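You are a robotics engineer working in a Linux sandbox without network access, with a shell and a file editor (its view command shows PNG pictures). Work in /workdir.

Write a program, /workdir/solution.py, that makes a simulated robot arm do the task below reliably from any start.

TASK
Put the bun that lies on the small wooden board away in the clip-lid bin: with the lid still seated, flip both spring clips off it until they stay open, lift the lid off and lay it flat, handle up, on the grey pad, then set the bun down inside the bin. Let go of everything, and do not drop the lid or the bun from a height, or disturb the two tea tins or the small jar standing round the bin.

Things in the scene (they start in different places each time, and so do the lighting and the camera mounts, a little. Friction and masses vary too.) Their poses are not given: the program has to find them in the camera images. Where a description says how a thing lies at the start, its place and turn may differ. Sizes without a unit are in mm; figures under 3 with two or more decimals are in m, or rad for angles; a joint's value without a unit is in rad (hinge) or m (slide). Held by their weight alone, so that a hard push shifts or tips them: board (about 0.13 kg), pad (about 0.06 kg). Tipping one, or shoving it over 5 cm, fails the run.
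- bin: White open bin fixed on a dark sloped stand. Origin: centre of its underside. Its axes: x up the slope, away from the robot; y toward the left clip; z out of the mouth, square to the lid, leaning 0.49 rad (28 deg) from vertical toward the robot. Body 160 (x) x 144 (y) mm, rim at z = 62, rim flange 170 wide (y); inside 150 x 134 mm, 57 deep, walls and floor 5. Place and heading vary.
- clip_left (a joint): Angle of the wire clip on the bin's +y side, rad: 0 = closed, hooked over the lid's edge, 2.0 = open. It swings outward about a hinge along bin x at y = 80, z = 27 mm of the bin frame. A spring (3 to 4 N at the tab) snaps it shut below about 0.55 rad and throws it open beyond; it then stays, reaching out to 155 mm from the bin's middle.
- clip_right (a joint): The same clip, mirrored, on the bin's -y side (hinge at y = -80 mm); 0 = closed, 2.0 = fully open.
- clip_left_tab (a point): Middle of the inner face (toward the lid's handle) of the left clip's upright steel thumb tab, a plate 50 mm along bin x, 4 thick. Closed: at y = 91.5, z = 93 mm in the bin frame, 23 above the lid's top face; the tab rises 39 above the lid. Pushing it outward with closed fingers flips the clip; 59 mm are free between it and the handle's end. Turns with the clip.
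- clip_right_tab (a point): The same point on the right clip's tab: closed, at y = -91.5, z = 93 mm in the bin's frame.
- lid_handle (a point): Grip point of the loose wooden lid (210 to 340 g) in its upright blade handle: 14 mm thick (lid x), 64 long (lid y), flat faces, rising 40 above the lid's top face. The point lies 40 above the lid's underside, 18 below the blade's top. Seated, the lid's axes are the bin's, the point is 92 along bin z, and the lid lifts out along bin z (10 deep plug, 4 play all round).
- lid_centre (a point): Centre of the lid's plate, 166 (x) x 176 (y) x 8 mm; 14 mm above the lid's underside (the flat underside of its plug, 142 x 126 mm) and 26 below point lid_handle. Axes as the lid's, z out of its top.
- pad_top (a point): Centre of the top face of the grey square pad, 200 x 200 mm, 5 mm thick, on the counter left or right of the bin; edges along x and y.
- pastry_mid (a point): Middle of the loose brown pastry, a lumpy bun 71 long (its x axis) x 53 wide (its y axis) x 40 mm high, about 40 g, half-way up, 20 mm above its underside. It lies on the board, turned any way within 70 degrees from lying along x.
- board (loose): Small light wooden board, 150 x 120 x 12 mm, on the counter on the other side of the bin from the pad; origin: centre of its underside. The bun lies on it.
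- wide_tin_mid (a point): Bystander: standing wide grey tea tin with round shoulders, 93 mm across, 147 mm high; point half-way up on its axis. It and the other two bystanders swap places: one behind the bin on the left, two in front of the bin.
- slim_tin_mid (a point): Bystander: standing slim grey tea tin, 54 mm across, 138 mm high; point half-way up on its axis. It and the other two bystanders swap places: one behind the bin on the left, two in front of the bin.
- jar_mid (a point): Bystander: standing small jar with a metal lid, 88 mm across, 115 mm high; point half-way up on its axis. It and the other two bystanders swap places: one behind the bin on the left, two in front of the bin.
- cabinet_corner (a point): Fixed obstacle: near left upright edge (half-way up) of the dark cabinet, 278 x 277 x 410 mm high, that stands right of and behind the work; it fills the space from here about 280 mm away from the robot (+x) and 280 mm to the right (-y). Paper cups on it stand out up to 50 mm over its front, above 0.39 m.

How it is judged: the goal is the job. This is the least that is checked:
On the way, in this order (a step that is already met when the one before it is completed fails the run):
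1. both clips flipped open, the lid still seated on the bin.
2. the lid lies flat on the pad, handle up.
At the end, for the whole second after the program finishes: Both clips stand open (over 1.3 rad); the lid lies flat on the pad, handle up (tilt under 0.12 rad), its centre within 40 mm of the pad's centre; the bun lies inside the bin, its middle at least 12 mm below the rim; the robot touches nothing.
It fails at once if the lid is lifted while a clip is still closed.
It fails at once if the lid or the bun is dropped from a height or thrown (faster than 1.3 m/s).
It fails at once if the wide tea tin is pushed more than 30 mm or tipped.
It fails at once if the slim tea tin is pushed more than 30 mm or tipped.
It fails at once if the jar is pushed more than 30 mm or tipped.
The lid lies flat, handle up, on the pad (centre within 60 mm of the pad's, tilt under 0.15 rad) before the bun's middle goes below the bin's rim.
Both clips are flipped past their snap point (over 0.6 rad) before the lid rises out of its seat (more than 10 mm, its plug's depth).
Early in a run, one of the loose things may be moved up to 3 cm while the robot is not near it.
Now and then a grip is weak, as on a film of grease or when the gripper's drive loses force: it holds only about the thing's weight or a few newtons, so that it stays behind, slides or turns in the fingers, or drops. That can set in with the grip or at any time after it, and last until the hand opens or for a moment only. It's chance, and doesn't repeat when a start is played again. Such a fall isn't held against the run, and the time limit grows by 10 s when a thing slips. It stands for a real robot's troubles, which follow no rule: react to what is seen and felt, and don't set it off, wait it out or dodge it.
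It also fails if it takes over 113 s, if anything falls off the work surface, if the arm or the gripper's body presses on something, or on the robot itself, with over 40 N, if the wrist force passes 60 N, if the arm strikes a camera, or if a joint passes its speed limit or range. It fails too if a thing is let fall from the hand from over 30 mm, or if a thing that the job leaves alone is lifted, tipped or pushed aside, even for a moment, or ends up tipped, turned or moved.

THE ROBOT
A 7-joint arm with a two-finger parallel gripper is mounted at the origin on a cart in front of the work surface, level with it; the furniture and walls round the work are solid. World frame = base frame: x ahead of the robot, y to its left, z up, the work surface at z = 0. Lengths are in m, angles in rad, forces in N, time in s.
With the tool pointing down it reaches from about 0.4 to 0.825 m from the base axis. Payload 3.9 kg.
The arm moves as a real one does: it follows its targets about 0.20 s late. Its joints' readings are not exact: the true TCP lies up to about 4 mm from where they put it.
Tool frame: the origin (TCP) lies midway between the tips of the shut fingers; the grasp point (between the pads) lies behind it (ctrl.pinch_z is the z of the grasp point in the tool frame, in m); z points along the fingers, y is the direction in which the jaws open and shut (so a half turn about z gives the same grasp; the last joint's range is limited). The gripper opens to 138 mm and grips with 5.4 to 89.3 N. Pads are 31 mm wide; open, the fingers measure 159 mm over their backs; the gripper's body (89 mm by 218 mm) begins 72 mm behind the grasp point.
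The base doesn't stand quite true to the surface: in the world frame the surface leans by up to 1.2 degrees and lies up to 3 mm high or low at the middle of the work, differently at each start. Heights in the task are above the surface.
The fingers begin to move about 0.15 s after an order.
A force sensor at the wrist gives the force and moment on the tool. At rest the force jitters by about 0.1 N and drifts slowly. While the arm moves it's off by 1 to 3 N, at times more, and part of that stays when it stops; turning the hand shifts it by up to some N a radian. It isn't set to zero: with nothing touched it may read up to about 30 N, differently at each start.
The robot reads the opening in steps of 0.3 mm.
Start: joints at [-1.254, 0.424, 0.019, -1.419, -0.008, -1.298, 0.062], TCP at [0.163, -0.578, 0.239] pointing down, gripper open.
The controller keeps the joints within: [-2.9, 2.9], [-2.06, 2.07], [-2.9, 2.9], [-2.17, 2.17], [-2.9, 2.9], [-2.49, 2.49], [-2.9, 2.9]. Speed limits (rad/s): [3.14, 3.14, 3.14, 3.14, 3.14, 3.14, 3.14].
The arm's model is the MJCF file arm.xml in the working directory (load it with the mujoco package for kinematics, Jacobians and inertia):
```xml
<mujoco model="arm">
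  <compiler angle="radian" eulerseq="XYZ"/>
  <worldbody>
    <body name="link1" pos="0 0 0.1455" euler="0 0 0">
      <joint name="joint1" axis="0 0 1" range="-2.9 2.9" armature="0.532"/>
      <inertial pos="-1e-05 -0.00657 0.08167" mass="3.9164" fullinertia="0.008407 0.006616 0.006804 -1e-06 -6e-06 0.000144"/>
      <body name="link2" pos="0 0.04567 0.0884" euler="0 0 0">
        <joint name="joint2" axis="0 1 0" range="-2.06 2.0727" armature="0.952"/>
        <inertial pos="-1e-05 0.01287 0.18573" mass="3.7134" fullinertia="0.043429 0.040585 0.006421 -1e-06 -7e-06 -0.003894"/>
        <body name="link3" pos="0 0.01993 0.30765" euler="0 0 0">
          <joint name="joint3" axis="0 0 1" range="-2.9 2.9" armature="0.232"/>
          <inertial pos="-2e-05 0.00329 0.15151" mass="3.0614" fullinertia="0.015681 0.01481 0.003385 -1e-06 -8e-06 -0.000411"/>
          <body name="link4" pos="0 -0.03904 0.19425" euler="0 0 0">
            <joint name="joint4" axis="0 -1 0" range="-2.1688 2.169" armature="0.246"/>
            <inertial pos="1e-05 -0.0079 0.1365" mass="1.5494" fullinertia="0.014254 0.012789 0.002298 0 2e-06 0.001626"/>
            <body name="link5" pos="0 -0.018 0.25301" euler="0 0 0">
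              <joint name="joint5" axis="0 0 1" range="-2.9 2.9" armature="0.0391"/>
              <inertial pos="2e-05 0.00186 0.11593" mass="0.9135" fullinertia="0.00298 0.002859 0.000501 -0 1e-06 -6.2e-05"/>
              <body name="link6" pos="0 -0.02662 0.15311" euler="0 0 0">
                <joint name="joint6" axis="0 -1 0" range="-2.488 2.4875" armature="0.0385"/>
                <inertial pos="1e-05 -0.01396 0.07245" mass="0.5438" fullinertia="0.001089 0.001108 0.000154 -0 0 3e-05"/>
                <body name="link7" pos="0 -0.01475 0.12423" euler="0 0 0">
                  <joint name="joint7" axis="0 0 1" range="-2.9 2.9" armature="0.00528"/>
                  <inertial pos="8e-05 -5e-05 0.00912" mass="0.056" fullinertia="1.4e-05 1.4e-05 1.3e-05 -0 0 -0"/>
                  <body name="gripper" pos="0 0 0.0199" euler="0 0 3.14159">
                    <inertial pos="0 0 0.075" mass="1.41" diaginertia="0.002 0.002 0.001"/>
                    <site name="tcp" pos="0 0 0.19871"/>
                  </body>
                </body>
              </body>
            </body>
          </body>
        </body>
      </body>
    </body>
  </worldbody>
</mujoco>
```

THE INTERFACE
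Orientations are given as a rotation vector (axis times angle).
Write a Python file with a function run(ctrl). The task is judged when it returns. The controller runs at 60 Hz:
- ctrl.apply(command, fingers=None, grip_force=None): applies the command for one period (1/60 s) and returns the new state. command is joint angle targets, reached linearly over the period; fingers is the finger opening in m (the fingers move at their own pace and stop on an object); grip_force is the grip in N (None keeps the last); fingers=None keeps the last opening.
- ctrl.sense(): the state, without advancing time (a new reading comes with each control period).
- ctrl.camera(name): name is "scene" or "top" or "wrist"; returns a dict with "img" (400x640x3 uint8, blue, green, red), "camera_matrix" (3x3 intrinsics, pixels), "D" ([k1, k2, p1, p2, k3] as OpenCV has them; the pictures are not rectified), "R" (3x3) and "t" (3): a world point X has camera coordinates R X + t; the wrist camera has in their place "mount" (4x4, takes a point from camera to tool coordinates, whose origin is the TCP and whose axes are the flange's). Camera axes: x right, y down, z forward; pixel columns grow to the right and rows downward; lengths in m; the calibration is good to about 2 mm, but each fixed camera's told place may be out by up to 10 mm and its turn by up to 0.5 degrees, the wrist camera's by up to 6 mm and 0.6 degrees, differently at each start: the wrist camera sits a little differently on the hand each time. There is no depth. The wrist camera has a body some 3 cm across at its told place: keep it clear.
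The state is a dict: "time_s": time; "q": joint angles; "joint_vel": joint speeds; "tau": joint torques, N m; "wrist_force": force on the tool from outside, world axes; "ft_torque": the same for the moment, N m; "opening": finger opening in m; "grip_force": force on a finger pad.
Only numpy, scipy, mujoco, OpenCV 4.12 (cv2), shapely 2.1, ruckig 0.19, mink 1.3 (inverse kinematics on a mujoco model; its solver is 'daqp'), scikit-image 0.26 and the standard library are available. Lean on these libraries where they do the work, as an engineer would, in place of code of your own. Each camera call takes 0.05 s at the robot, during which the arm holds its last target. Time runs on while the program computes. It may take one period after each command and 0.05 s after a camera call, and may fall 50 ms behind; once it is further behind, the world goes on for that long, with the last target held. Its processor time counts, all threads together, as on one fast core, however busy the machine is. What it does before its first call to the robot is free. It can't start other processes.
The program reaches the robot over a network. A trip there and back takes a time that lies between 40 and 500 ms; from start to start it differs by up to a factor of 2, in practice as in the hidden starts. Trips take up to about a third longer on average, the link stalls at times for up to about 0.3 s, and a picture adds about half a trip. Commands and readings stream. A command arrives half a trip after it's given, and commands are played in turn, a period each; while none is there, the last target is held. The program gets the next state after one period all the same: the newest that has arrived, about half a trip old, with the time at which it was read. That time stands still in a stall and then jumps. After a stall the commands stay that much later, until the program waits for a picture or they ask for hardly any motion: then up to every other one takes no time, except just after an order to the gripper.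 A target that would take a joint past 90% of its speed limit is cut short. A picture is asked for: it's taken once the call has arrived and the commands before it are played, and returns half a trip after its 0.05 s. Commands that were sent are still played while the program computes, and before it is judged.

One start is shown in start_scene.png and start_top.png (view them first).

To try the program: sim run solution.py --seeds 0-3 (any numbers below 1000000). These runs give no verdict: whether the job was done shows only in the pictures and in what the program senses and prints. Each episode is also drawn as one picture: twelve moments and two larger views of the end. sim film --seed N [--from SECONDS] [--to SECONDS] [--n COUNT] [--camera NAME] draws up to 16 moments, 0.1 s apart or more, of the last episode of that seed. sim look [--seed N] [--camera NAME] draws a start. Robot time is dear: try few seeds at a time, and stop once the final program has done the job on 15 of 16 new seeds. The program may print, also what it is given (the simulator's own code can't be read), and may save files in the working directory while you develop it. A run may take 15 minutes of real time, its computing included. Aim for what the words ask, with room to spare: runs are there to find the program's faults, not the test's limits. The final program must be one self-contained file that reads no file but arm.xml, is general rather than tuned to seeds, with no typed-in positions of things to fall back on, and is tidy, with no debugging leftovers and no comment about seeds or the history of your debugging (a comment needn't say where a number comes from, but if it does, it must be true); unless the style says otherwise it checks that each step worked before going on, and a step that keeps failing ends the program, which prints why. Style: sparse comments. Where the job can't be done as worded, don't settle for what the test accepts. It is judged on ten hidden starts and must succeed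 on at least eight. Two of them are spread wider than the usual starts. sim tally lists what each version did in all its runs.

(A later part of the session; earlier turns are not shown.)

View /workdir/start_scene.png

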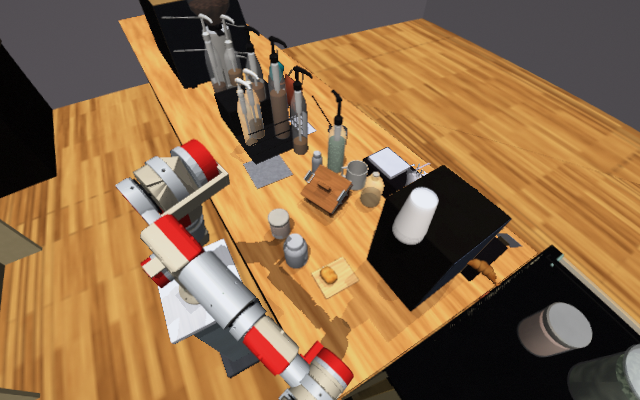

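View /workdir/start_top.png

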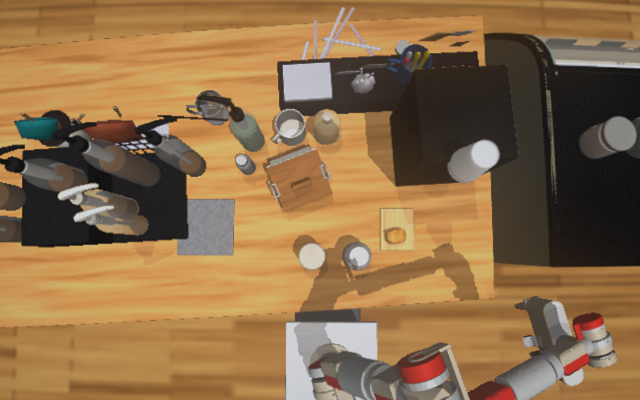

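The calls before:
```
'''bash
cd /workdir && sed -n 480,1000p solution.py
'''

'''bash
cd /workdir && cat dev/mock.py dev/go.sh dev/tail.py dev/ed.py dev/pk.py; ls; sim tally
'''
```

```text
        """Least gap over the tool poses, for the hand and the points it holds out (which may go into the bin)."""
        poses, n = np.array(poses), len(HAND)
        p = np.vstack([HAND, held]) @ poses[:, :3, :3].transpose(0, 2, 1) + poses[:, None, :3, 3]
        cells = (p[..., :2] - (AREA_X[0], AREA_Y[0])) / CELL
        gap = ndimage.map_coordinates(self.tall, cells.transpose(2, 0, 1), order=1, cval=1.0)
        # Cups and pump heads overhang what they stand on.
        gaps = [(gap - 0.05 * (p[..., 2] > 0.37)).min(), p[:, :n, 2].min() - 0.01]
        for *centre, radius, height in self.tins:
            # Heights are known better than places, so a gap overhead counts double.
            side, over = norm(p[..., :2] - centre, axis=-1) - radius, 2 * (p[..., 2] - self.floor - height)
            gaps.append(np.where((side > 0) & (over > 0), np.hypot(side, over), np.maximum(side, over)).min())
        local = apply(inv(self.bin), p[:, :n] if at_bin else p)
        gaps.append(box_distance(local, (0, 0, -0.01), (0.083, 0.085, 0.072)).min())
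        gaps.append(box_distance(local, (0, 0, 0.005), (0.025, 0.155, 0.027)).min())
        return min(gaps)


# ---------------------------------------------------------------- arm

def smooth_path(path, times, blend):
    """Joint targets, one per period, along a timed path with its corners rounded."""
    t = np.arange(-3 * blend, times[-1] + 3 * blend, 1 / RATE)
    targets = np.stack([np.interp(t, times, joint) for joint in np.transpose(path)], 1)
    return np.vstack([ndimage.gaussian_filter1d(targets, blend * RATE, axis=0, mode="nearest"), path[-1]])


class Arm:
    def __init__(self, ctrl):
        folder = os.path.dirname(os.path.abspath(globals().get("__file__", "")))
        xml = "arm.xml" if os.path.exists("arm.xml") else os.path.join(folder, "arm.xml")
        model = mujoco.MjModel.from_xml_path(xml)
        self.config = mink.Configuration(model)
        self.reach = mink.FrameTask("tcp", "site", 1.0, 0.4, lm_damping=0.01)
        self.elbow_up = mink.PostureTask(model, [0, 0, 0.003, 0, 0, 0, 0])
        self.elbow_up.set_target(np.zeros(7))
        self.limits = [mink.ConfigurationLimit(model, min_distance_from_limits=0.03)]
        self.ctrl = ctrl
        self.state = ctrl.sense()
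        self.q = np.array(self.state["q"])

    def fk(self, q):
        self.config.update(np.array(q))
        return self.config.get_transform_frame_to_world("tcp", "site").as_matrix()

    @property
    def tool(self):
        return self.fk(self.q)

    @property
    def force(self):
        return np.array(self.state["wrist_force"])

    @property
    def opening(self):
        return self.state["opening"]

    def ik(self, T, q=None):
        if q is None:
            azimuth = np.arctan2(T[1, 3], T[0, 3])
            q = [azimuth, 0.3, 0, -1.7, 0, -1.1, np.clip(wrap(azimuth - heading(T)), -2.8, 2.8)]
        self.config.update(np.array(q, float))
        self.reach.set_target(mink.SE3.from_matrix(T))
        for _ in range(15):
            dq = mink.solve_ik(self.config, [self.reach, self.elbow_up], 1.0, "daqp", 1e-6, limits=self.limits)
            self.config.integrate_inplace(dq * min(1.0, 0.4 / (abs(dq).max() + 1e-9)), 1.0)
            if norm(self.reach.compute_error(self.config)) < 3e-4:
                return self.config.q.copy()
        return None

    def reaches(self, poses):
        """Whether the arm gets through the poses with some travel to spare and its wrist bent."""
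        q = None
        return all((q := self.ik(T, q)) is not None and (abs(q[[2, 4, 6]]) < (0.6, 1.4, 2.65)).all() and q[5] < -0.2
                   for T in poses)

    def step(self, q, **gripper):
        self.q = q
        self.state = self.ctrl.apply(q, **gripper)

    def play(self, targets, watch=None):
        """Send joint targets; True if the watch stopped the move."""
        for q in targets:
            self.step(q)
            if watch and watch():
                return True
        return False

    def settle(self, watch=None):
        for _ in range(2 * RATE):
            self.step(self.q)
            if watch and watch():
                return True
            if abs(self.state["q"] - self.q).max() < 0.004 and abs(np.array(self.state["joint_vel"])).max() < 0.012:
                break
        return False

    def line(self, legs, watch=None):
        """Straight moves through (pose, speed) legs."""
        path, times, at = [self.q], [0.0], self.tool
        for goal, speed in legs:
            for T in between(at, goal):
                q = self.ik(T, path[-1])
                if q is None:
                    raise Failed("a pose is out of reach")
                times.append(times[-1] + max(norm(T[:3, 3] - at[:3, 3]) / speed,
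                                             (abs(q - path[-1]) / JOINT_SPEED).max(), 1e-3))
                path.append(q)
                at = T
        return self.play(smooth_path(path, times, 0.06), watch)

    def swing(self, stops):
        """Joint targets for a fast move through joint-space stops."""
        tips = [self.fk(q)[:3, 3] for q in stops]
        steps = np.maximum((abs(np.diff(stops, axis=0)) / JOINT_SPEED).max(1), norm(np.diff(tips, axis=0), axis=1) / FAST)
        return smooth_path(stops, np.r_[0, np.cumsum(steps + 1e-3)], 0.11)

    def halt(self):
        """Draw the target back to where the arm was last seen."""
        self.play(np.linspace(self.q, self.state["q"], 8))

    def feels(self, limit, direction=None):
        """A watch for a change of the wrist force, along a direction if one is given."""
        rest, recent = self.force, []

        def watch():
            recent.append(self.force - rest)
            change = np.mean(recent[-4:], 0)
            return len(recent) > 3 and (norm(change) if direction is None else change @ direction) > limit
        return watch

    def fingers(self, opening, force=None, wait=False):
        self.step(self.q, fingers=opening, grip_force=force)
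        since, before, readings = self.state["time_s"], self.opening, []
        while wait and abs(self.opening - opening) > 0.002:
            self.step(self.q)
            now = self.state["time_s"]
            readings.append((now, self.opening))
            lately = [o for t, o in readings if t > now - 0.25]
            stopped = abs(self.opening - before) > 0.002 and len(lately) > 8 and np.ptp(lately) < 0.0005
            if stopped or now > since + 2.5:
                break

    def grip(self, opening, force):
        """Close on a thing, afresh if the grip does not come up to strength; returns its width."""
        for _ in range(ATTEMPTS):
            self.fingers(0.0, force, wait=True)
            if self.opening < 0.005 or self.state["grip_force"] > 0.6 * force:
                return self.opening
            print("the grip is weak")
            self.fingers(opening, wait=True)
        raise Failed("the gripper has no force")


# ---------------------------------------------------------------- the job

class Job:
    def __init__(self, ctrl):
        self.ctrl, self.arm = ctrl, Arm(ctrl)
        self.pinch = shift(z=-ctrl.pinch_z)
        self.wrist_counter = None
        self.top_offset = np.eye(4)
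        self.obstacles = None

    # -- looking

    def top(self):
        shot = self.ctrl.camera("top")
        seen_from = np.eye(4)
        seen_from[:3, :3], seen_from[:3, 3] = shot["R"], shot["t"]
        return Plan(View(shot, self.top_offset @ inv(seen_from)).read_counter())

    def wrist(self):
        self.arm.settle()
        shot = self.ctrl.camera("wrist")
        state = self.arm.state = self.ctrl.sense()
        if self.mount_match < 0.93 and state["opening"] > OPEN - 0.005:
            self.mount, self.mount_match = max((self.mount, self.mount_match), fit_mount(shot, state["opening"]),
                                               key=lambda f: f[1])
        view = View(shot, self.arm.fk(state["q"]) @ self.mount, self.wrist_counter)
        # The gripper's body hides the bottom of the picture.
        view.last_row = view.pixels([0.0256, 0, -0.1015], self.mount)[1] - 12
        return view

    def look_down(self, point, height=HOVER):
        spots = [(0.1 * abs(dx) + 0.1 * abs(dy), [shift(point[0] + dx, point[1] + dy, height) @ DOWN], None)
                 for dx, dy in product((0, -0.03, -0.06, 0.03), (0, -0.05, 0.05, -0.1, 0.1))]
        self.arm.fingers(OPEN)
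        self.travel(self.choose(spots, finger_hull(OPEN))[0][0])
        return self.wrist()

    def look_at_bin(self, further=0.0):
        centre = shift(*apply(self.bin, (0, 0, LID_SEAT))) @ turn("z", heading(self.bin))
        spots = [(0.01 * (0.3 - lean) + 0.05 * (height - 0.12),
                  [centre @ turn("y", -lean) @ shift(-0.01, 0, height + further) @ DOWN], None)
                 for lean, height in product((0.3, 0.15, 0.0), (0.12, 0.17))]
        self.arm.fingers(OPEN)
        self.travel(self.choose(spots, finger_hull(OPEN))[0][0])
        return self.wrist()

    def look_from_top(self, side):
        """A top picture with the arm swung out of the way to one side."""
        self.travel(turn("z", side * 0.95) @ shift(0.42, 0, 0.3) @ DOWN)
        self.arm.settle()
        plan = self.top()
        self.obstacles.update(plan, self.pad)
        return plan

    def fit_lid(self, views, guess, spread, reach=30):
        return fit_plate(LID, [(view, view.lid_like(self.redness)) for view in views], guess, spread, reach)

    # -- moving

    def choose(self, options, held=None, at_bin=False):
        """Of (penalty, tool poses, note[, held points]) options, the roomiest within reach."""
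        best, best_score = None, -np.inf
        for penalty, poses, note, *own in sorted(options, key=lambda o: o[0]):
            if best_score >= ROOM - penalty:
                break
            gap = self.obstacles.clearance(poses, own[0] if own else held, at_bin)
            if min(gap, ROOM) - penalty > best_score and gap > -0.02 and self.arm.reaches(poses):
                best, best_score = (poses, note), min(gap, ROOM) - penalty
        if best is None:
            raise Failed("no pose for the hand is both free and within reach")
        return best

    def travel(self, goal, held=finger_hull(OPEN), watch=None):
        """Swing to a pose above the work, drawn in or raised on the way if need be."""
        start, end = self.arm.q, self.arm.ik(goal)
        if end is None:
            raise Failed("a pose is out of reach")
        least = min(ROOM, self.obstacles.clearance([self.arm.tool, goal], held) - 0.003)
        routes = []
        for shares, pull, rise in DETOURS:
            stops = [start]
            for share in shares:
                q = start + share * (end - start)
                T = self.arm.fk(q)
                radius = norm(T[:2, 3])
                inward = -T[:2, 3] / radius * np.clip(radius - 0.4, 0, pull)
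                via = self.arm.ik(shift(*inward, rise) @ T, q)
                stops += [] if via is None else [via]
            targets = self.arm.swing([*stops, end])
            routes.append((self.obstacles.clearance([self.arm.fk(q) for q in targets[::5]], held), targets))
            if routes[-1][0] > least:
                break
        best = max(gap for gap, _ in routes)
        return self.arm.play(next(targets for gap, targets in routes if gap > best - 0.003), watch)

    def approach(self, T, hover=HOVER):
        """Poses that lead down from the hover height and along the fingers to T."""
        near = T @ shift(z=-0.04)
        return [raised(near, hover), raised(near, (near[2, 3] + hover) / 2), near, T]

    def twist(self, T):
        """Penalty for the turn of the hand that it takes to get to T."""
        return 0.001 * abs(wrap(np.arctan2(T[1, 3], T[0, 3]) - heading(T)) - self.arm.q[6])

    def descend(self, T):
        watch = self.arm.feels(12.0)
        near = T @ shift(z=-0.04)
        if self.arm.line([(near, MEDIUM), (T @ shift(z=-0.012), 0.1), (T, 0.04)], watch) or self.arm.settle(watch):
            self.arm.halt()
            raise Retry("the hand met something on its way down")

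    def let_go(self, opening):
        self.arm.fingers(opening, wait=True)
        if self.arm.tool[2, 3] < HOVER - 0.005:
            near = self.arm.tool @ shift(z=-0.04)
            self.arm.line([(near, 0.12), (raised(near, HOVER), 0.25)])

    def touch_down(self, T, up, limit):
        """Lower what is held, which should land at the tool pose T, until it is felt to rest."""
        watch = self.arm.feels(2 * limit, up)
        if self.arm.line([(shift(*(0.004 * up)) @ T, 0.025)], watch) or self.arm.settle(watch):
            self.arm.halt()
            self.arm.line([(shift(*(0.004 * up)) @ self.arm.tool, SLOW)])
            self.arm.settle()
        watch = self.arm.feels(limit, up)
        if self.arm.line([(shift(*(-0.009 * up)) @ T, CREEP)], watch) or self.arm.settle(watch):
            self.arm.halt()

    # -- first look

    def survey(self):
        plan = self.top()
        self.mount, self.mount_match = fit_mount(self.ctrl.camera("wrist"), self.ctrl.sense()["opening"])
        rough = plan.seated_lid()
        self.top_redness = plan.view.lid_redness(rough)
        seen, match = fit_plate(LID, [(plan.view, plan.view.lid_like(self.top_redness))], rough,
                                (0.005, 0.005, 1e-4, 1e-4, 1e-4, 0.08), reach=8)
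        seen = seen if match > 0.4 else rough
        self.bin, self.pad = seen @ shift(z=-LID_SEAT), plan.pad()
        self.obstacles = Obstacles(plan, self.bin, self.pad)
        for attempt in range(ATTEMPTS):
            view = self.look_at_bin(0.025 * attempt)
            self.wrist_counter = view.read_counter(apply(seen, square(0.11, 2)).reshape(-1, 3)).counter
            self.redness = view.lid_redness(seen)
            fits = [self.fit_lid([view], seen @ shift(x=x), (0.02, 0.02, 0.01, 0.008, 0.008, 0.1)) for x in (-0.008, 0.008)]
            self.lid, match = max(fits, key=lambda f: f[1])
            if match > 0.55 and self.mount_match > 0.7:
                break
        else:
            raise Failed("the wrist camera cannot make out the lid or the fingers")
        self.bin = self.lid @ shift(z=-LID_SEAT)

        # The lid, now well known, shows how far the top camera is out.
        self.top_offset = shift(*(self.lid[:3, 3] - plan.view.on_level(seen[:3, 3], self.lid[2, 3])))
        plan.view.at = self.top_offset @ plan.view.at
        self.pad = plan.pad()
        self.obstacles = Obstacles(plan, self.bin, self.pad)

    # -- clips

    def clip_stroke(self, side, slant, lean, spin):
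        """Tool poses that bring the shut fingers down inside a tab and push it past its snap point."""
        hand = turn("y", slant) @ turn("x", side * lean) @ turn("z", spin) @ DOWN
        tips = apply(hand, finger_hull(0.0)[::2])
        front, dip = (side * tips[:, 1]).max(), -tips[:, 2].min()
        stops = [(0.056, 0.128), (0.058, 0.081), (0.122 - front, 0.081), (0.143 - front, 0.074), (0.115 - front, 0.128)]
        return [self.bin @ shift(0, side * y, z + dip) @ hand for y, z in stops]

    def shut_clips(self, view):
        """Sides on which the clip's hook still lies over the lid or its tab stands upright."""
        def steel(side, ys, zs):
            px = view.pixels(apply(self.bin, lattice(np.linspace(-0.015, 0.015, 7), side * ys, zs)))
            return sample(view.grey, px.reshape(7, -1, 2)).max(1).mean()
        return [side for side in (1, -1) if steel(side, np.linspace(0.072, 0.084, 7), [0.073]) > 0.4]

    def open_clips(self):
        shut = [1, -1]
        for _ in range(ATTEMPTS):
            options = []
            for slant, lean, spin in product((0.15, 0.3, 0.49), (0.1, 0.25), (0, np.pi / 2, -np.pi / 2)):
                poses = [T for side in shut for T in self.clip_stroke(side, slant, lean, spin)]
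                options.append((0.01 * (slant + lean) + 0.003 * abs(spin), poses, None))
            poses, _ = self.choose(options, finger_hull(0.0), at_bin=True)
            self.arm.fingers(0.0, LID_FORCE)
            self.travel(raised(poses[0], HOVER))
            self.arm.fingers(0.0, wait=True)
            for above, inside, pushed, over, clear in np.reshape(poses, (-1, 5, 4, 4)):
                self.arm.line([(above, MEDIUM)])
                watch = self.arm.feels(18.0)
                if (self.arm.line([(inside, 0.09)], watch) or self.arm.line([(pushed, SLOW), (over, SLOW)], watch)
                        or self.arm.line([(clear, MEDIUM)], watch)):
                    print("a clip stroke met too much resistance")
                    self.arm.halt()
                    self.arm.line([(clear, SLOW)])
            self.arm.line([(raised(self.arm.tool, HOVER), MEDIUM)])
            shut = self.shut_clips(self.look_at_bin())
            if not shut:
                return
            print("a clip is still shut")
        raise Failed("a clip will not stay open")

    # -- lid

    def fit_pad(self, view, reach):
        pad, match = fit_plate(PAD, [(view, view.grey)], self.pad, (0.03, 0.03, 0.01, 0.01, 0.01, 0.05), reach)
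        if match > 0.5:
            self.pad = pad
        return match > 0.5

    def locate_pad(self):
        for _ in range(ATTEMPTS):
            if self.fit_pad(self.look_down(self.pad[:3, 3]), reach=50):
                self.obstacles.update(self.top(), self.pad)
                return
            self.pad = self.look_from_top(-np.sign(self.pad[1, 3])).pad()
        raise Failed("the wrist camera cannot make out the pad")

    def lid_in_hand(self, expected):
        """Pose of the lid in the tool frame, or None if it is no longer held."""
        view = self.wrist()
        if self.arm.opening < HANDLE_THICKNESS / 2:
            return None
        tool = view.at @ inv(self.mount)
        lid, match = self.fit_lid([view], tool @ expected, (0.002, 0.006, 0.012, 0.12, 0.02, 0.02), reach=40)
        return inv(tool) @ lid if match > 0.4 else expected

    def lid_grasps(self):
        """Ways to take the handle. Square to it is best, for a lid that slides then goes back where it was."""
        options = []
        for (y, z), pitch, roll, spin in product(product((0, -0.012, 0.012), (0, 0.005)), (0, 0.08, 0.16, 0.3, 0.45),
                                                 (0, -0.15, 0.15, -0.3, 0.3), (1, -1)):
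            hand = turn("x", roll) @ turn("z", spin * np.pi / 2) @ DOWN @ self.pinch
            opening = HANDLE_OPENING + 0.015 * pitch
            T = tips_above(shift(0, y, HANDLE_GRIP + z) @ turn("y", pitch) @ hand, opening, LID[2] / 2 + 0.005)
            aligned = shift(0, y, (T @ inv(self.pinch))[2, 3]) @ hand
            penalty = 0.2 * abs(y) + z + 0.2 * pitch + 0.025 * abs(roll) + self.twist(self.lid @ T)
            options.append((penalty, self.approach(self.lid @ T), (T, inv(aligned), pitch, opening)))
        return options

    def pick_lid(self):
        """Lift the lid clear of where it lies; returns its pose in the tool frame."""
        poses, (grasp, expected, pitch, opening) = self.choose(self.lid_grasps(), finger_hull(0.04), at_bin=True)
        self.arm.fingers(OPEN)
        self.travel(poses[0])
        lid, match = self.fit_lid([self.wrist()], self.lid, (0.004, 0.004, 0.003, 0.01, 0.01, 0.02), reach=14)
        if match < 0.45:
            raise Retry("the lid is not where it was")
        self.lid, grasp = lid, lid @ grasp
        seated = norm(lid[:3, 3] - apply(self.bin, (0, 0, LID_SEAT))) < 0.012
        lift = (0.02 + 0.05 * pitch) * (lid[:3, 2] if seated else np.array([0, 0, 1.0]))

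        self.arm.fingers(opening, LID_FORCE)
        self.descend(grasp)
        if abs(self.arm.grip(opening, LID_FORCE) - HANDLE_THICKNESS) > 0.004 + 0.035 * pitch:
            raise Retry("the fingers missed the handle")
        if self.arm.line([(shift(*lift) @ grasp, 0.05)], self.arm.feels(25.0)):
            self.arm.halt()
            self.arm.line([(grasp, SLOW)])
            raise Retry("the lid is caught")
        held = self.lid_in_hand(expected)
        if held is None:
            raise Retry("the lid stayed behind")
        slid = inv(expected) @ held
        if (norm(slid[1:3, 3]) > 0.005 + 0.03 * pitch or tilt(slid) > 0.08
                or self.arm.state["grip_force"] < 0.6 * LID_FORCE):
            self.put_lid_back(held, grasp @ expected)
            raise Retry("the lid is sliding in the fingers")
        return held

    def put_lid_back(self, held, as_gripped):
        # Aimed a little up the slope, from where the lid settles into its seat.
        ways = [(penalty, [T @ shift(0.002, 0, 0.002) @ inv(held)], None)
                for penalty, T in ((0.0, self.lid), (0.05, as_gripped))]
        (T,), _ = self.choose(ways, finger_hull(0.04), at_bin=True)
        watch = self.arm.feels(8.0)
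        if self.arm.line([(T, 0.015)], watch) or self.arm.settle(watch):
            self.arm.halt()

    def place_lid(self, held):
        hull = apply(held, LID_HULL)
        height = WIDE_TIN[1] + 0.03 + LID_UNDERSIDE + max(self.pad[2, 3], self.obstacles.floor)
        options = []
        for dx, dy, yaw in product((0, -0.012, 0.012), (0, -0.012, 0.012, -0.024, 0.024), np.arange(4) * np.pi / 2):
            rest = self.pad @ shift(dx, dy, PAD[2] / 2 + LID_UNDERSIDE) @ turn("z", yaw)
            poses = [raised(rest, z) @ inv(held) for z in (height, 0.1, 0.0)]
            options.append((0.5 * np.hypot(dx, dy) + 2 * self.twist(poses[0]), poses, rest))
        poses, rest = self.choose(options, hull)

        def lost():
            return self.arm.opening < HANDLE_THICKNESS / 2

        # Rise with the lid's low edge staying over where it was, clear of the tins and above the seat.
        lifted = self.arm.tool @ held
        over = self.lid[:2, 3] - 0.04 * tilt(self.lid) * self.lid[:2, 2]
        rise = [(shift(*(over - lifted[:2, 3]), 0.025) @ self.arm.tool, MEDIUM),
                (shift(*over, height) @ turn("z", heading(lifted)) @ inv(held), MEDIUM)]
        if self.arm.line(rise, lost):
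            raise Retry("the lid slipped out of the hand")
        self.lid = rest
        if self.travel(poses[0], hull, lost) or self.arm.line([(shift(z=0.028) @ poses[-1], 0.2)], lost):
            raise Retry("the lid slipped out of the hand")
        held = self.lid_in_hand(held)
        if held is None:
            raise Retry("the lid slipped out of the hand")
        self.touch_down(rest @ inv(held), self.pad[:3, 2], 1.8)

    def locate_lid(self):
        """Find the lid again: where it should be, else elsewhere in that picture, else from the top."""
        view = self.look_down(self.lid[:3, 3], max(HOVER, self.lid[2, 3] + 0.14))
        lid, match = self.fit_lid([view], self.lid, (0.02, 0.02, 0.02, 0.15, 0.15, 0.2))
        if match < 0.7:
            lid, match, view = self.find_fallen_lid(Plan(view), self.redness)
        if match < 0.6:
            side = np.sign(self.pad[1, 3]) * (-1 if self.lid[2, 3] < 0.05 else 1)
            lid, match, view = self.find_fallen_lid(self.look_from_top(side), self.top_redness)
        if match < 0.45:
            raise Failed("the lid has fallen and its pose cannot be made out")
        self.fit_pad(view, reach=16)
        return lid @ turn("z", np.pi) if lid[2, 0] + 0.1 * lid[0, 0] < 0 else lid

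    def find_fallen_lid(self, plan, redness):
        rough = plan.loose_lid(redness, 0.05)
        if rough is None:
            return None, 0.0, None
        view = self.look_down(rough[:3, 3], 0.25)
        rough = Plan(view).loose_lid(self.redness, 0.05)
        if rough is None:
            return None, 0.0, None
        guesses = [shift(*view.on_level(rough[:3, 3], z)) @ turn("z", heading(rough) + yaw)
                   for z, yaw in product((0.02, 0.07, 0.12), (0, np.pi / 2))]
        fits = [self.fit_lid([view], T, (0.03, 0.03, 0.04, 0.4, 0.4, 0.2), reach=45) for T in guesses]
        return *max(fits, key=lambda f: f[1]), view

    def move_lid(self):
        self.locate_pad()
        for _ in range(ATTEMPTS):
            try:
                self.place_lid(self.pick_lid())
            except Retry as trouble:
                print(trouble)
            self.let_go(HANDLE_OPENING)
            self.lid = self.locate_lid()
            on_pad = inv(self.pad) @ self.lid
            if norm(on_pad[:2, 3]) < 0.034 and on_pad[2, 3] < 0.025 and tilt(on_pad) < 0.08:
                return
            print("the lid is not lying on the pad yet")
        raise Failed("the lid could not be laid on the pad")

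    # -- bun

    def locate_bun(self, rough):
        """Pose of the bun: its height from the board under it, or else from a second view."""
        view = self.look_down(rough)
        bun = spot_bun(view, rough)
        if bun is None:
            raise Retry("the bun is not where it was seen")
        around = bun[:3, 3] + grid(*[np.arange(-0.14, 0.141, CELL)] * 2, -BUN[2] / 2)
        pale = sample(view.pale, view.pixels(around))
        cover = box_mean(pale, *BOARD[:2]) - 0.5 * box_mean(pale, BOARD[0] + 0.03, BOARD[1] + 0.03)
        centre = around[np.unravel_index(cover.argmax(), cover.shape)]
        board, match = fit_plate(BOARD, [(view, view.pale)], shift(*centre[:2], BOARD[2] / 2),
                                 (0.02, 0.02, 0.02, 0.01, 0.01, 0.1), reach=16)
        if match > 0.6 and (abs(apply(inv(board), bun[:3, 3])[:2]) < np.divide(BOARD[:2], 2)).all():
            bun[:3, 3] = view.on_level(bun[:3, 3], board[2, 3] + (BOARD[2] + BUN[2]) / 2)
            return bun

        other = self.look_down(bun[:3, 3] - (0, 0.1 * np.sign(rough[1]), 0))
        again = spot_bun(other, bun[:3, 3])
```

```text
import sys,pickle,glob,time; sys.path.insert(0,'.')
import solution as S
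from solution import *
np.set_printoptions(precision=3,suppress=True,linewidth=200)
c0=pickle.load(open(glob.glob('data/probe_*')[0],'rb'))
class C:
    pinch_z=-.0115
    def __init__(s,img): s.img=img; s.q=np.array([-1.254,0.424,0.019,-1.419,-0.008,-1.298,0.062]); s.t=0; s.o=.138; s.floor=0; s.qs=[]
    def sense(s): return dict(q=s.q,time_s=s.t,joint_vel=np.zeros(7),wrist_force=np.zeros(3),opening=max(s.o,s.floor),grip_force=25.)
    def apply(s,q,fingers=None,grip_force=None):
        s.q=q; s.t+=1/60; s.qs.append(q)
        if fingers is not None: s.o=fingers
        return s.sense()
    def camera(s,n): s.t+=1; return dict(c0['top'],img=s.img) if n=='top' else c0['wrist']
class V:
    grey=None
    def lid_like(s,T): return None
    def lid_redness(s,T): return .1
    counter=None
    def read_counter(s,p): return s
FP=S.fit_plate
S.fit_plate=lambda plate,sights,T,*a,**k:(T,1) if sights[0][1] is None else FP(plate,sights,T,*a,**k)
class J(Job):
    def wrist(s): s.ctrl.t+=1; return V()
    def shut_clips(s,v): return []
    def lid_in_hand(s,e): return e
    def bun_is_inside(s): return True
    def locate_bun(s,r):
        s.look_down(r); b=spot_bun(s.top().view,r); s.b=b
        assert b is not None,'nobun'
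        return b
    def choose(s,o,h=None,*a,**k):
        r=Job.choose(s,o,h,*a,**k); s.out.append('%d'%(1e3*s.obstacles.clearance(r[0],h if h is not None else finger_hull(.08),*a,**k))+('(p%.2f)'%r[1][2] if isinstance(r[1],tuple) and len(r[1])==4 else '')); return r
    def travel(s,g,held=finger_hull(OPEN),watch=None):
        n=len(s.ctrl.qs); r=Job.travel(s,g,held,watch); g=s.obstacles.clearance([s.arm.fk(q) for q in s.ctrl.qs[n::5]],held); s.tg=min(s.tg,g); s.out+=['T%d'%(g*1e3)] if g<.015 else []; return r
ims=[]
dx=float(sys.argv[1]) if len(sys.argv)>1 else 0
c0['top']['t']=np.array(c0['top']['t'])-np.array(c0['top']['R'])@[dx,0,0]
for i in range(3,111):
    c=C(cv2.imread(f'pics/look_{i}.png')); j=J(c); j.out=[]; j.tg=1; j.b=None; t0=time.process_time();err=''
    try:
        j.survey(); l=j.lid.copy(); j.open_clips(); c.floor=.014; j.move_lid(); c.floor=.051; j.move_bun()
    except Exception as e: err='!!!! '+repr(e)
    q=np.array(c.qs+[c.q])
    print(i,'lid',l[:2,3],'%.2f'%heading(l),'pad',j.pad[:2,3],len(j.obstacles.tins),' '.join(j.out),'| trav %d'%(j.tg*1e3),'t %.0f cpu %.1f'%(c.t,time.process_time()-t0),'q3 %.2f q7 %.2f v %.2f'%(abs(q[:,2]).max(),abs(q[:,6]).max(),abs(np.diff(q,axis=0)).max()*60),err)
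    p=j.top(); im=p.level(p.view.img,0).astype('u1'); im[j.obstacles.tall<0,2]=200; im=cv2.resize(im,None,fx=1.5,fy=1.5)
    px=lambda x,y:(int((y-AREA_Y[0])/CELL*1.5+.5),int((x-AREA_X[0])/CELL*1.5+.5))
    for x,y,r,_ in j.obstacles.tins: cv2.circle(im,px(x,y),int(r/CELL*1.5),(0,255,0))
    for T,h in ((l,LID),(j.pad,PAD),(j.b,BUN)):
        if T is not None: cv2.polylines(im,[np.array([px(*p.view.on_level(a,0)[:2]) for a in apply(T,np.array([[1,1,0],[1,-1,0],[-1,-1,0],[-1,1,0]])*np.array(h[:3])/2)])],True,(255,0,0))
    im=im[::-1,::-1].copy(); cv2.putText(im,str(i),(5,250),0,.7,(0,0,0),2); ims.append(im)
for k in (0,1,2,3): cv2.imwrite(f'data/k{k}.png',np.vstack([np.hstack(ims[i:i+4]) for i in range(24*k,24*k+24,4)]))
cd /workdir; cat solution.py dev/tail.py | sed "s/^FAULTS=.*/FAULTS=[$2]/" > dev/spy.py; sim run dev/spy.py --seeds $1

# ======== dev logging
import pickle, time, sys, traceback
np.set_printoptions(precision=3,suppress=True,linewidth=170)
class Spy:
    def __init__(s,c): s.c=c; s.pinch_z=c.pinch_z; s.log=[]; s.shots=[]; s.t=0; s.ev=[]; s.fault=None; s.loose=False
    def sense(s): r=s.c.sense(); r=dict(r,grip_force=25.) if s.loose else r; s.t=r['time_s']; return r
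    def apply(s,q,**k):
        if s.fault is not None:
            s.fault-=1
            if s.fault==0: k=dict(k,fingers=s.log[-1][2]['opening']+(.001 if s.kind else .006)); say('FAULT'); s.loose=s.kind; s.fault=None if s.kind else 0
            if s.fault==-18: k=dict(k,fingers=0.); s.fault=None
        if s.loose and (k.get('fingers') or 0)>.03: s.loose=False
        r=s.c.apply(q,**k); r=dict(r,grip_force=25.) if s.loose else r; s.t=r['time_s']; s.log.append((np.array(q),k,r)); return r
    def camera(s,n):
        r=s.c.camera(n); s.shots.append((n,r,s.sense())); return r
SPY=None
def say(*a):
    print('%.1f'%SPY.t,*a)
def trace(owner,name,show=lambda r,a:''):
    f=owner[name] if isinstance(owner,dict) else getattr(owner,name)
    def g(*a,**k):
        SPY.ev.append((SPY.t,name)); r=f(*a,**k); say(name,show(r,a)); return r
    if isinstance(owner,dict): owner[name]=g
    else: setattr(owner,name,g)
P=lambda T:'None' if T is None else '%s %s'%(np.round(T[:3,3]*1e3,1),cv2.Rodrigues(T[:3,:3])[0].ravel())
trace(globals(),'fit_plate',lambda r,a:'%s %s m=%.2f'%(a[0][0],P(r[0]),r[1]))
trace(globals(),'spot_bun',lambda r,a:P(r))
trace(globals(),'fit_mount',lambda r,a:'%.2f'%r[1])
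trace(Job,'choose',lambda r,a:'gap %.3f n=%d %s'%(a[0].obstacles.clearance(r[0],a[2] if len(a)>2 else finger_hull(.08),True),len(a[1]),'tilt %.2f'%(np.pi-tilt(r[0][-1]))))
trace(Job,'lid_in_hand',lambda r,a:'None' if r is None else P(inv(a[1])@r))
trace(Job,'shut_clips',lambda r,a:r)
trace(Job,'touch_down',lambda r,a:'off %.1f'%((a[0].arm.tool[:3,3]-a[1][:3,3])@a[2]*1e3))
trace(Job,'bun_is_inside',lambda r,a:r)
FAULTS=[]
_grip=Arm.grip
def grip(self,o,f):
    r=_grip(self,o,f); say('grip %.4f %.1f'%(r,self.state['grip_force']))
    if FAULTS and FAULTS[0][0]==('lid' if f>20 else 'bun'): SPY.kind=len(FAULTS[0])>2; SPY.fault=int(FAULTS.pop(0)[1]*60)+1
    return r
Arm.grip=grip
_run=run
def run(ctrl):
    global SPY
    SPY=Spy(ctrl)
    try: _run(SPY)
    except Exception: traceback.print_exc(file=sys.stdout)
    key='%04d'%(abs(SPY.log[0][2]['wrist_force'][0])*100%1e4) if SPY.log else 'x'
    name='/workdir/data/run_%d_%s.pkl'%(time.time()%1e6,key); print(name)
    pickle.dump((SPY.log,SPY.shots,SPY.ev),open(name,'wb'))
s=open('/workdir/solution.py').read()
def rep(a,b,new):
    global s
    i=s.index(a); j=s.index(b,i); s=s[:i]+new+s[j:]
def sub(a,b):
    global s
    assert a in s,a
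    s=s.replace(a,b)
def save(): open('/workdir/solution.py','w').write(s)
import sys,pickle,numpy as np
np.set_printoptions(precision=1,suppress=True,linewidth=170)
for f in sys.argv[1:]:
    log,shots,ev=pickle.load(open(f,'rb'))
    t=np.array([s['time_s'] for q,k,s in log]); F=np.array([s['wrist_force'] for q,k,s in log]); F-=F[:10].mean(0)
    from scipy.ndimage import uniform_filter1d,label
    n=np.linalg.norm(uniform_filter1d(F,3,axis=0),axis=1); l,k=label(n>8); print(f)
    for i in range(1,k+1):
        j=np.where(l==i)[0]; m=j[n[j].argmax()]; print('  %.2f-%.2f'%(t[j[0]],t[j[-1]]),F[m],'open %.4f grip %.1f'%(log[m][2]['opening'],log[m][2]['grip_force']),[e for e in ev if e[0]<=t[m]][-1][1])
arm.xml
data
dev
pics
solution.py
start_scene.png
start_top.png
version 1, dev/probe.py: 1 runs, on seeds 0; peak wrist force 3 N, highest fall 0 mm, largest shift of a thing to be left alone 0 mm
version 2, dev/collect.py: 4 runs, on seeds 0,4,6,11; peak wrist force 8 N, highest fall 0 mm, largest shift of a thing to be left alone 0 mm
version 3, dev/spy.py: 1 runs, on seeds 4; peak wrist force 11 N, highest fall 0 mm, largest shift of a thing to be left alone 0 mm
version 4, dev/spy.py: 4 runs, on seeds 37,59,80,107; peak wrist force 41 N, highest fall 0 mm, largest shift of a thing to be left alone 8 mm
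version 5, dev/spy.py: 2 runs, on seeds 23,78; peak wrist force 17 N, highest fall 184 mm, largest shift of a thing to be left alone 0 mm
version 6, dev/spy.py: 3 runs, on seeds 65,71,200; peak wrist force 48 N, highest fall 142 mm, largest shift of a thing to be left alone 52 mm
version 7, dev/touch.py: 1 runs, on seeds 59; peak wrist force 60 N, highest fall 0 mm, largest shift of a thing to be left alone 0 mm
version 8, dev/spy.py: 2 runs, on seeds 65,71; peak wrist force 8 N, highest fall 20 mm, largest shift of a thing to be left alone 97 mm
version 9, dev/spy.py: 1 runs, on seeds 200; peak wrist force 7 N, highest fall 4 mm, largest shift of a thing to be left alone 0 mm
The program as it stands hasn't run.
```

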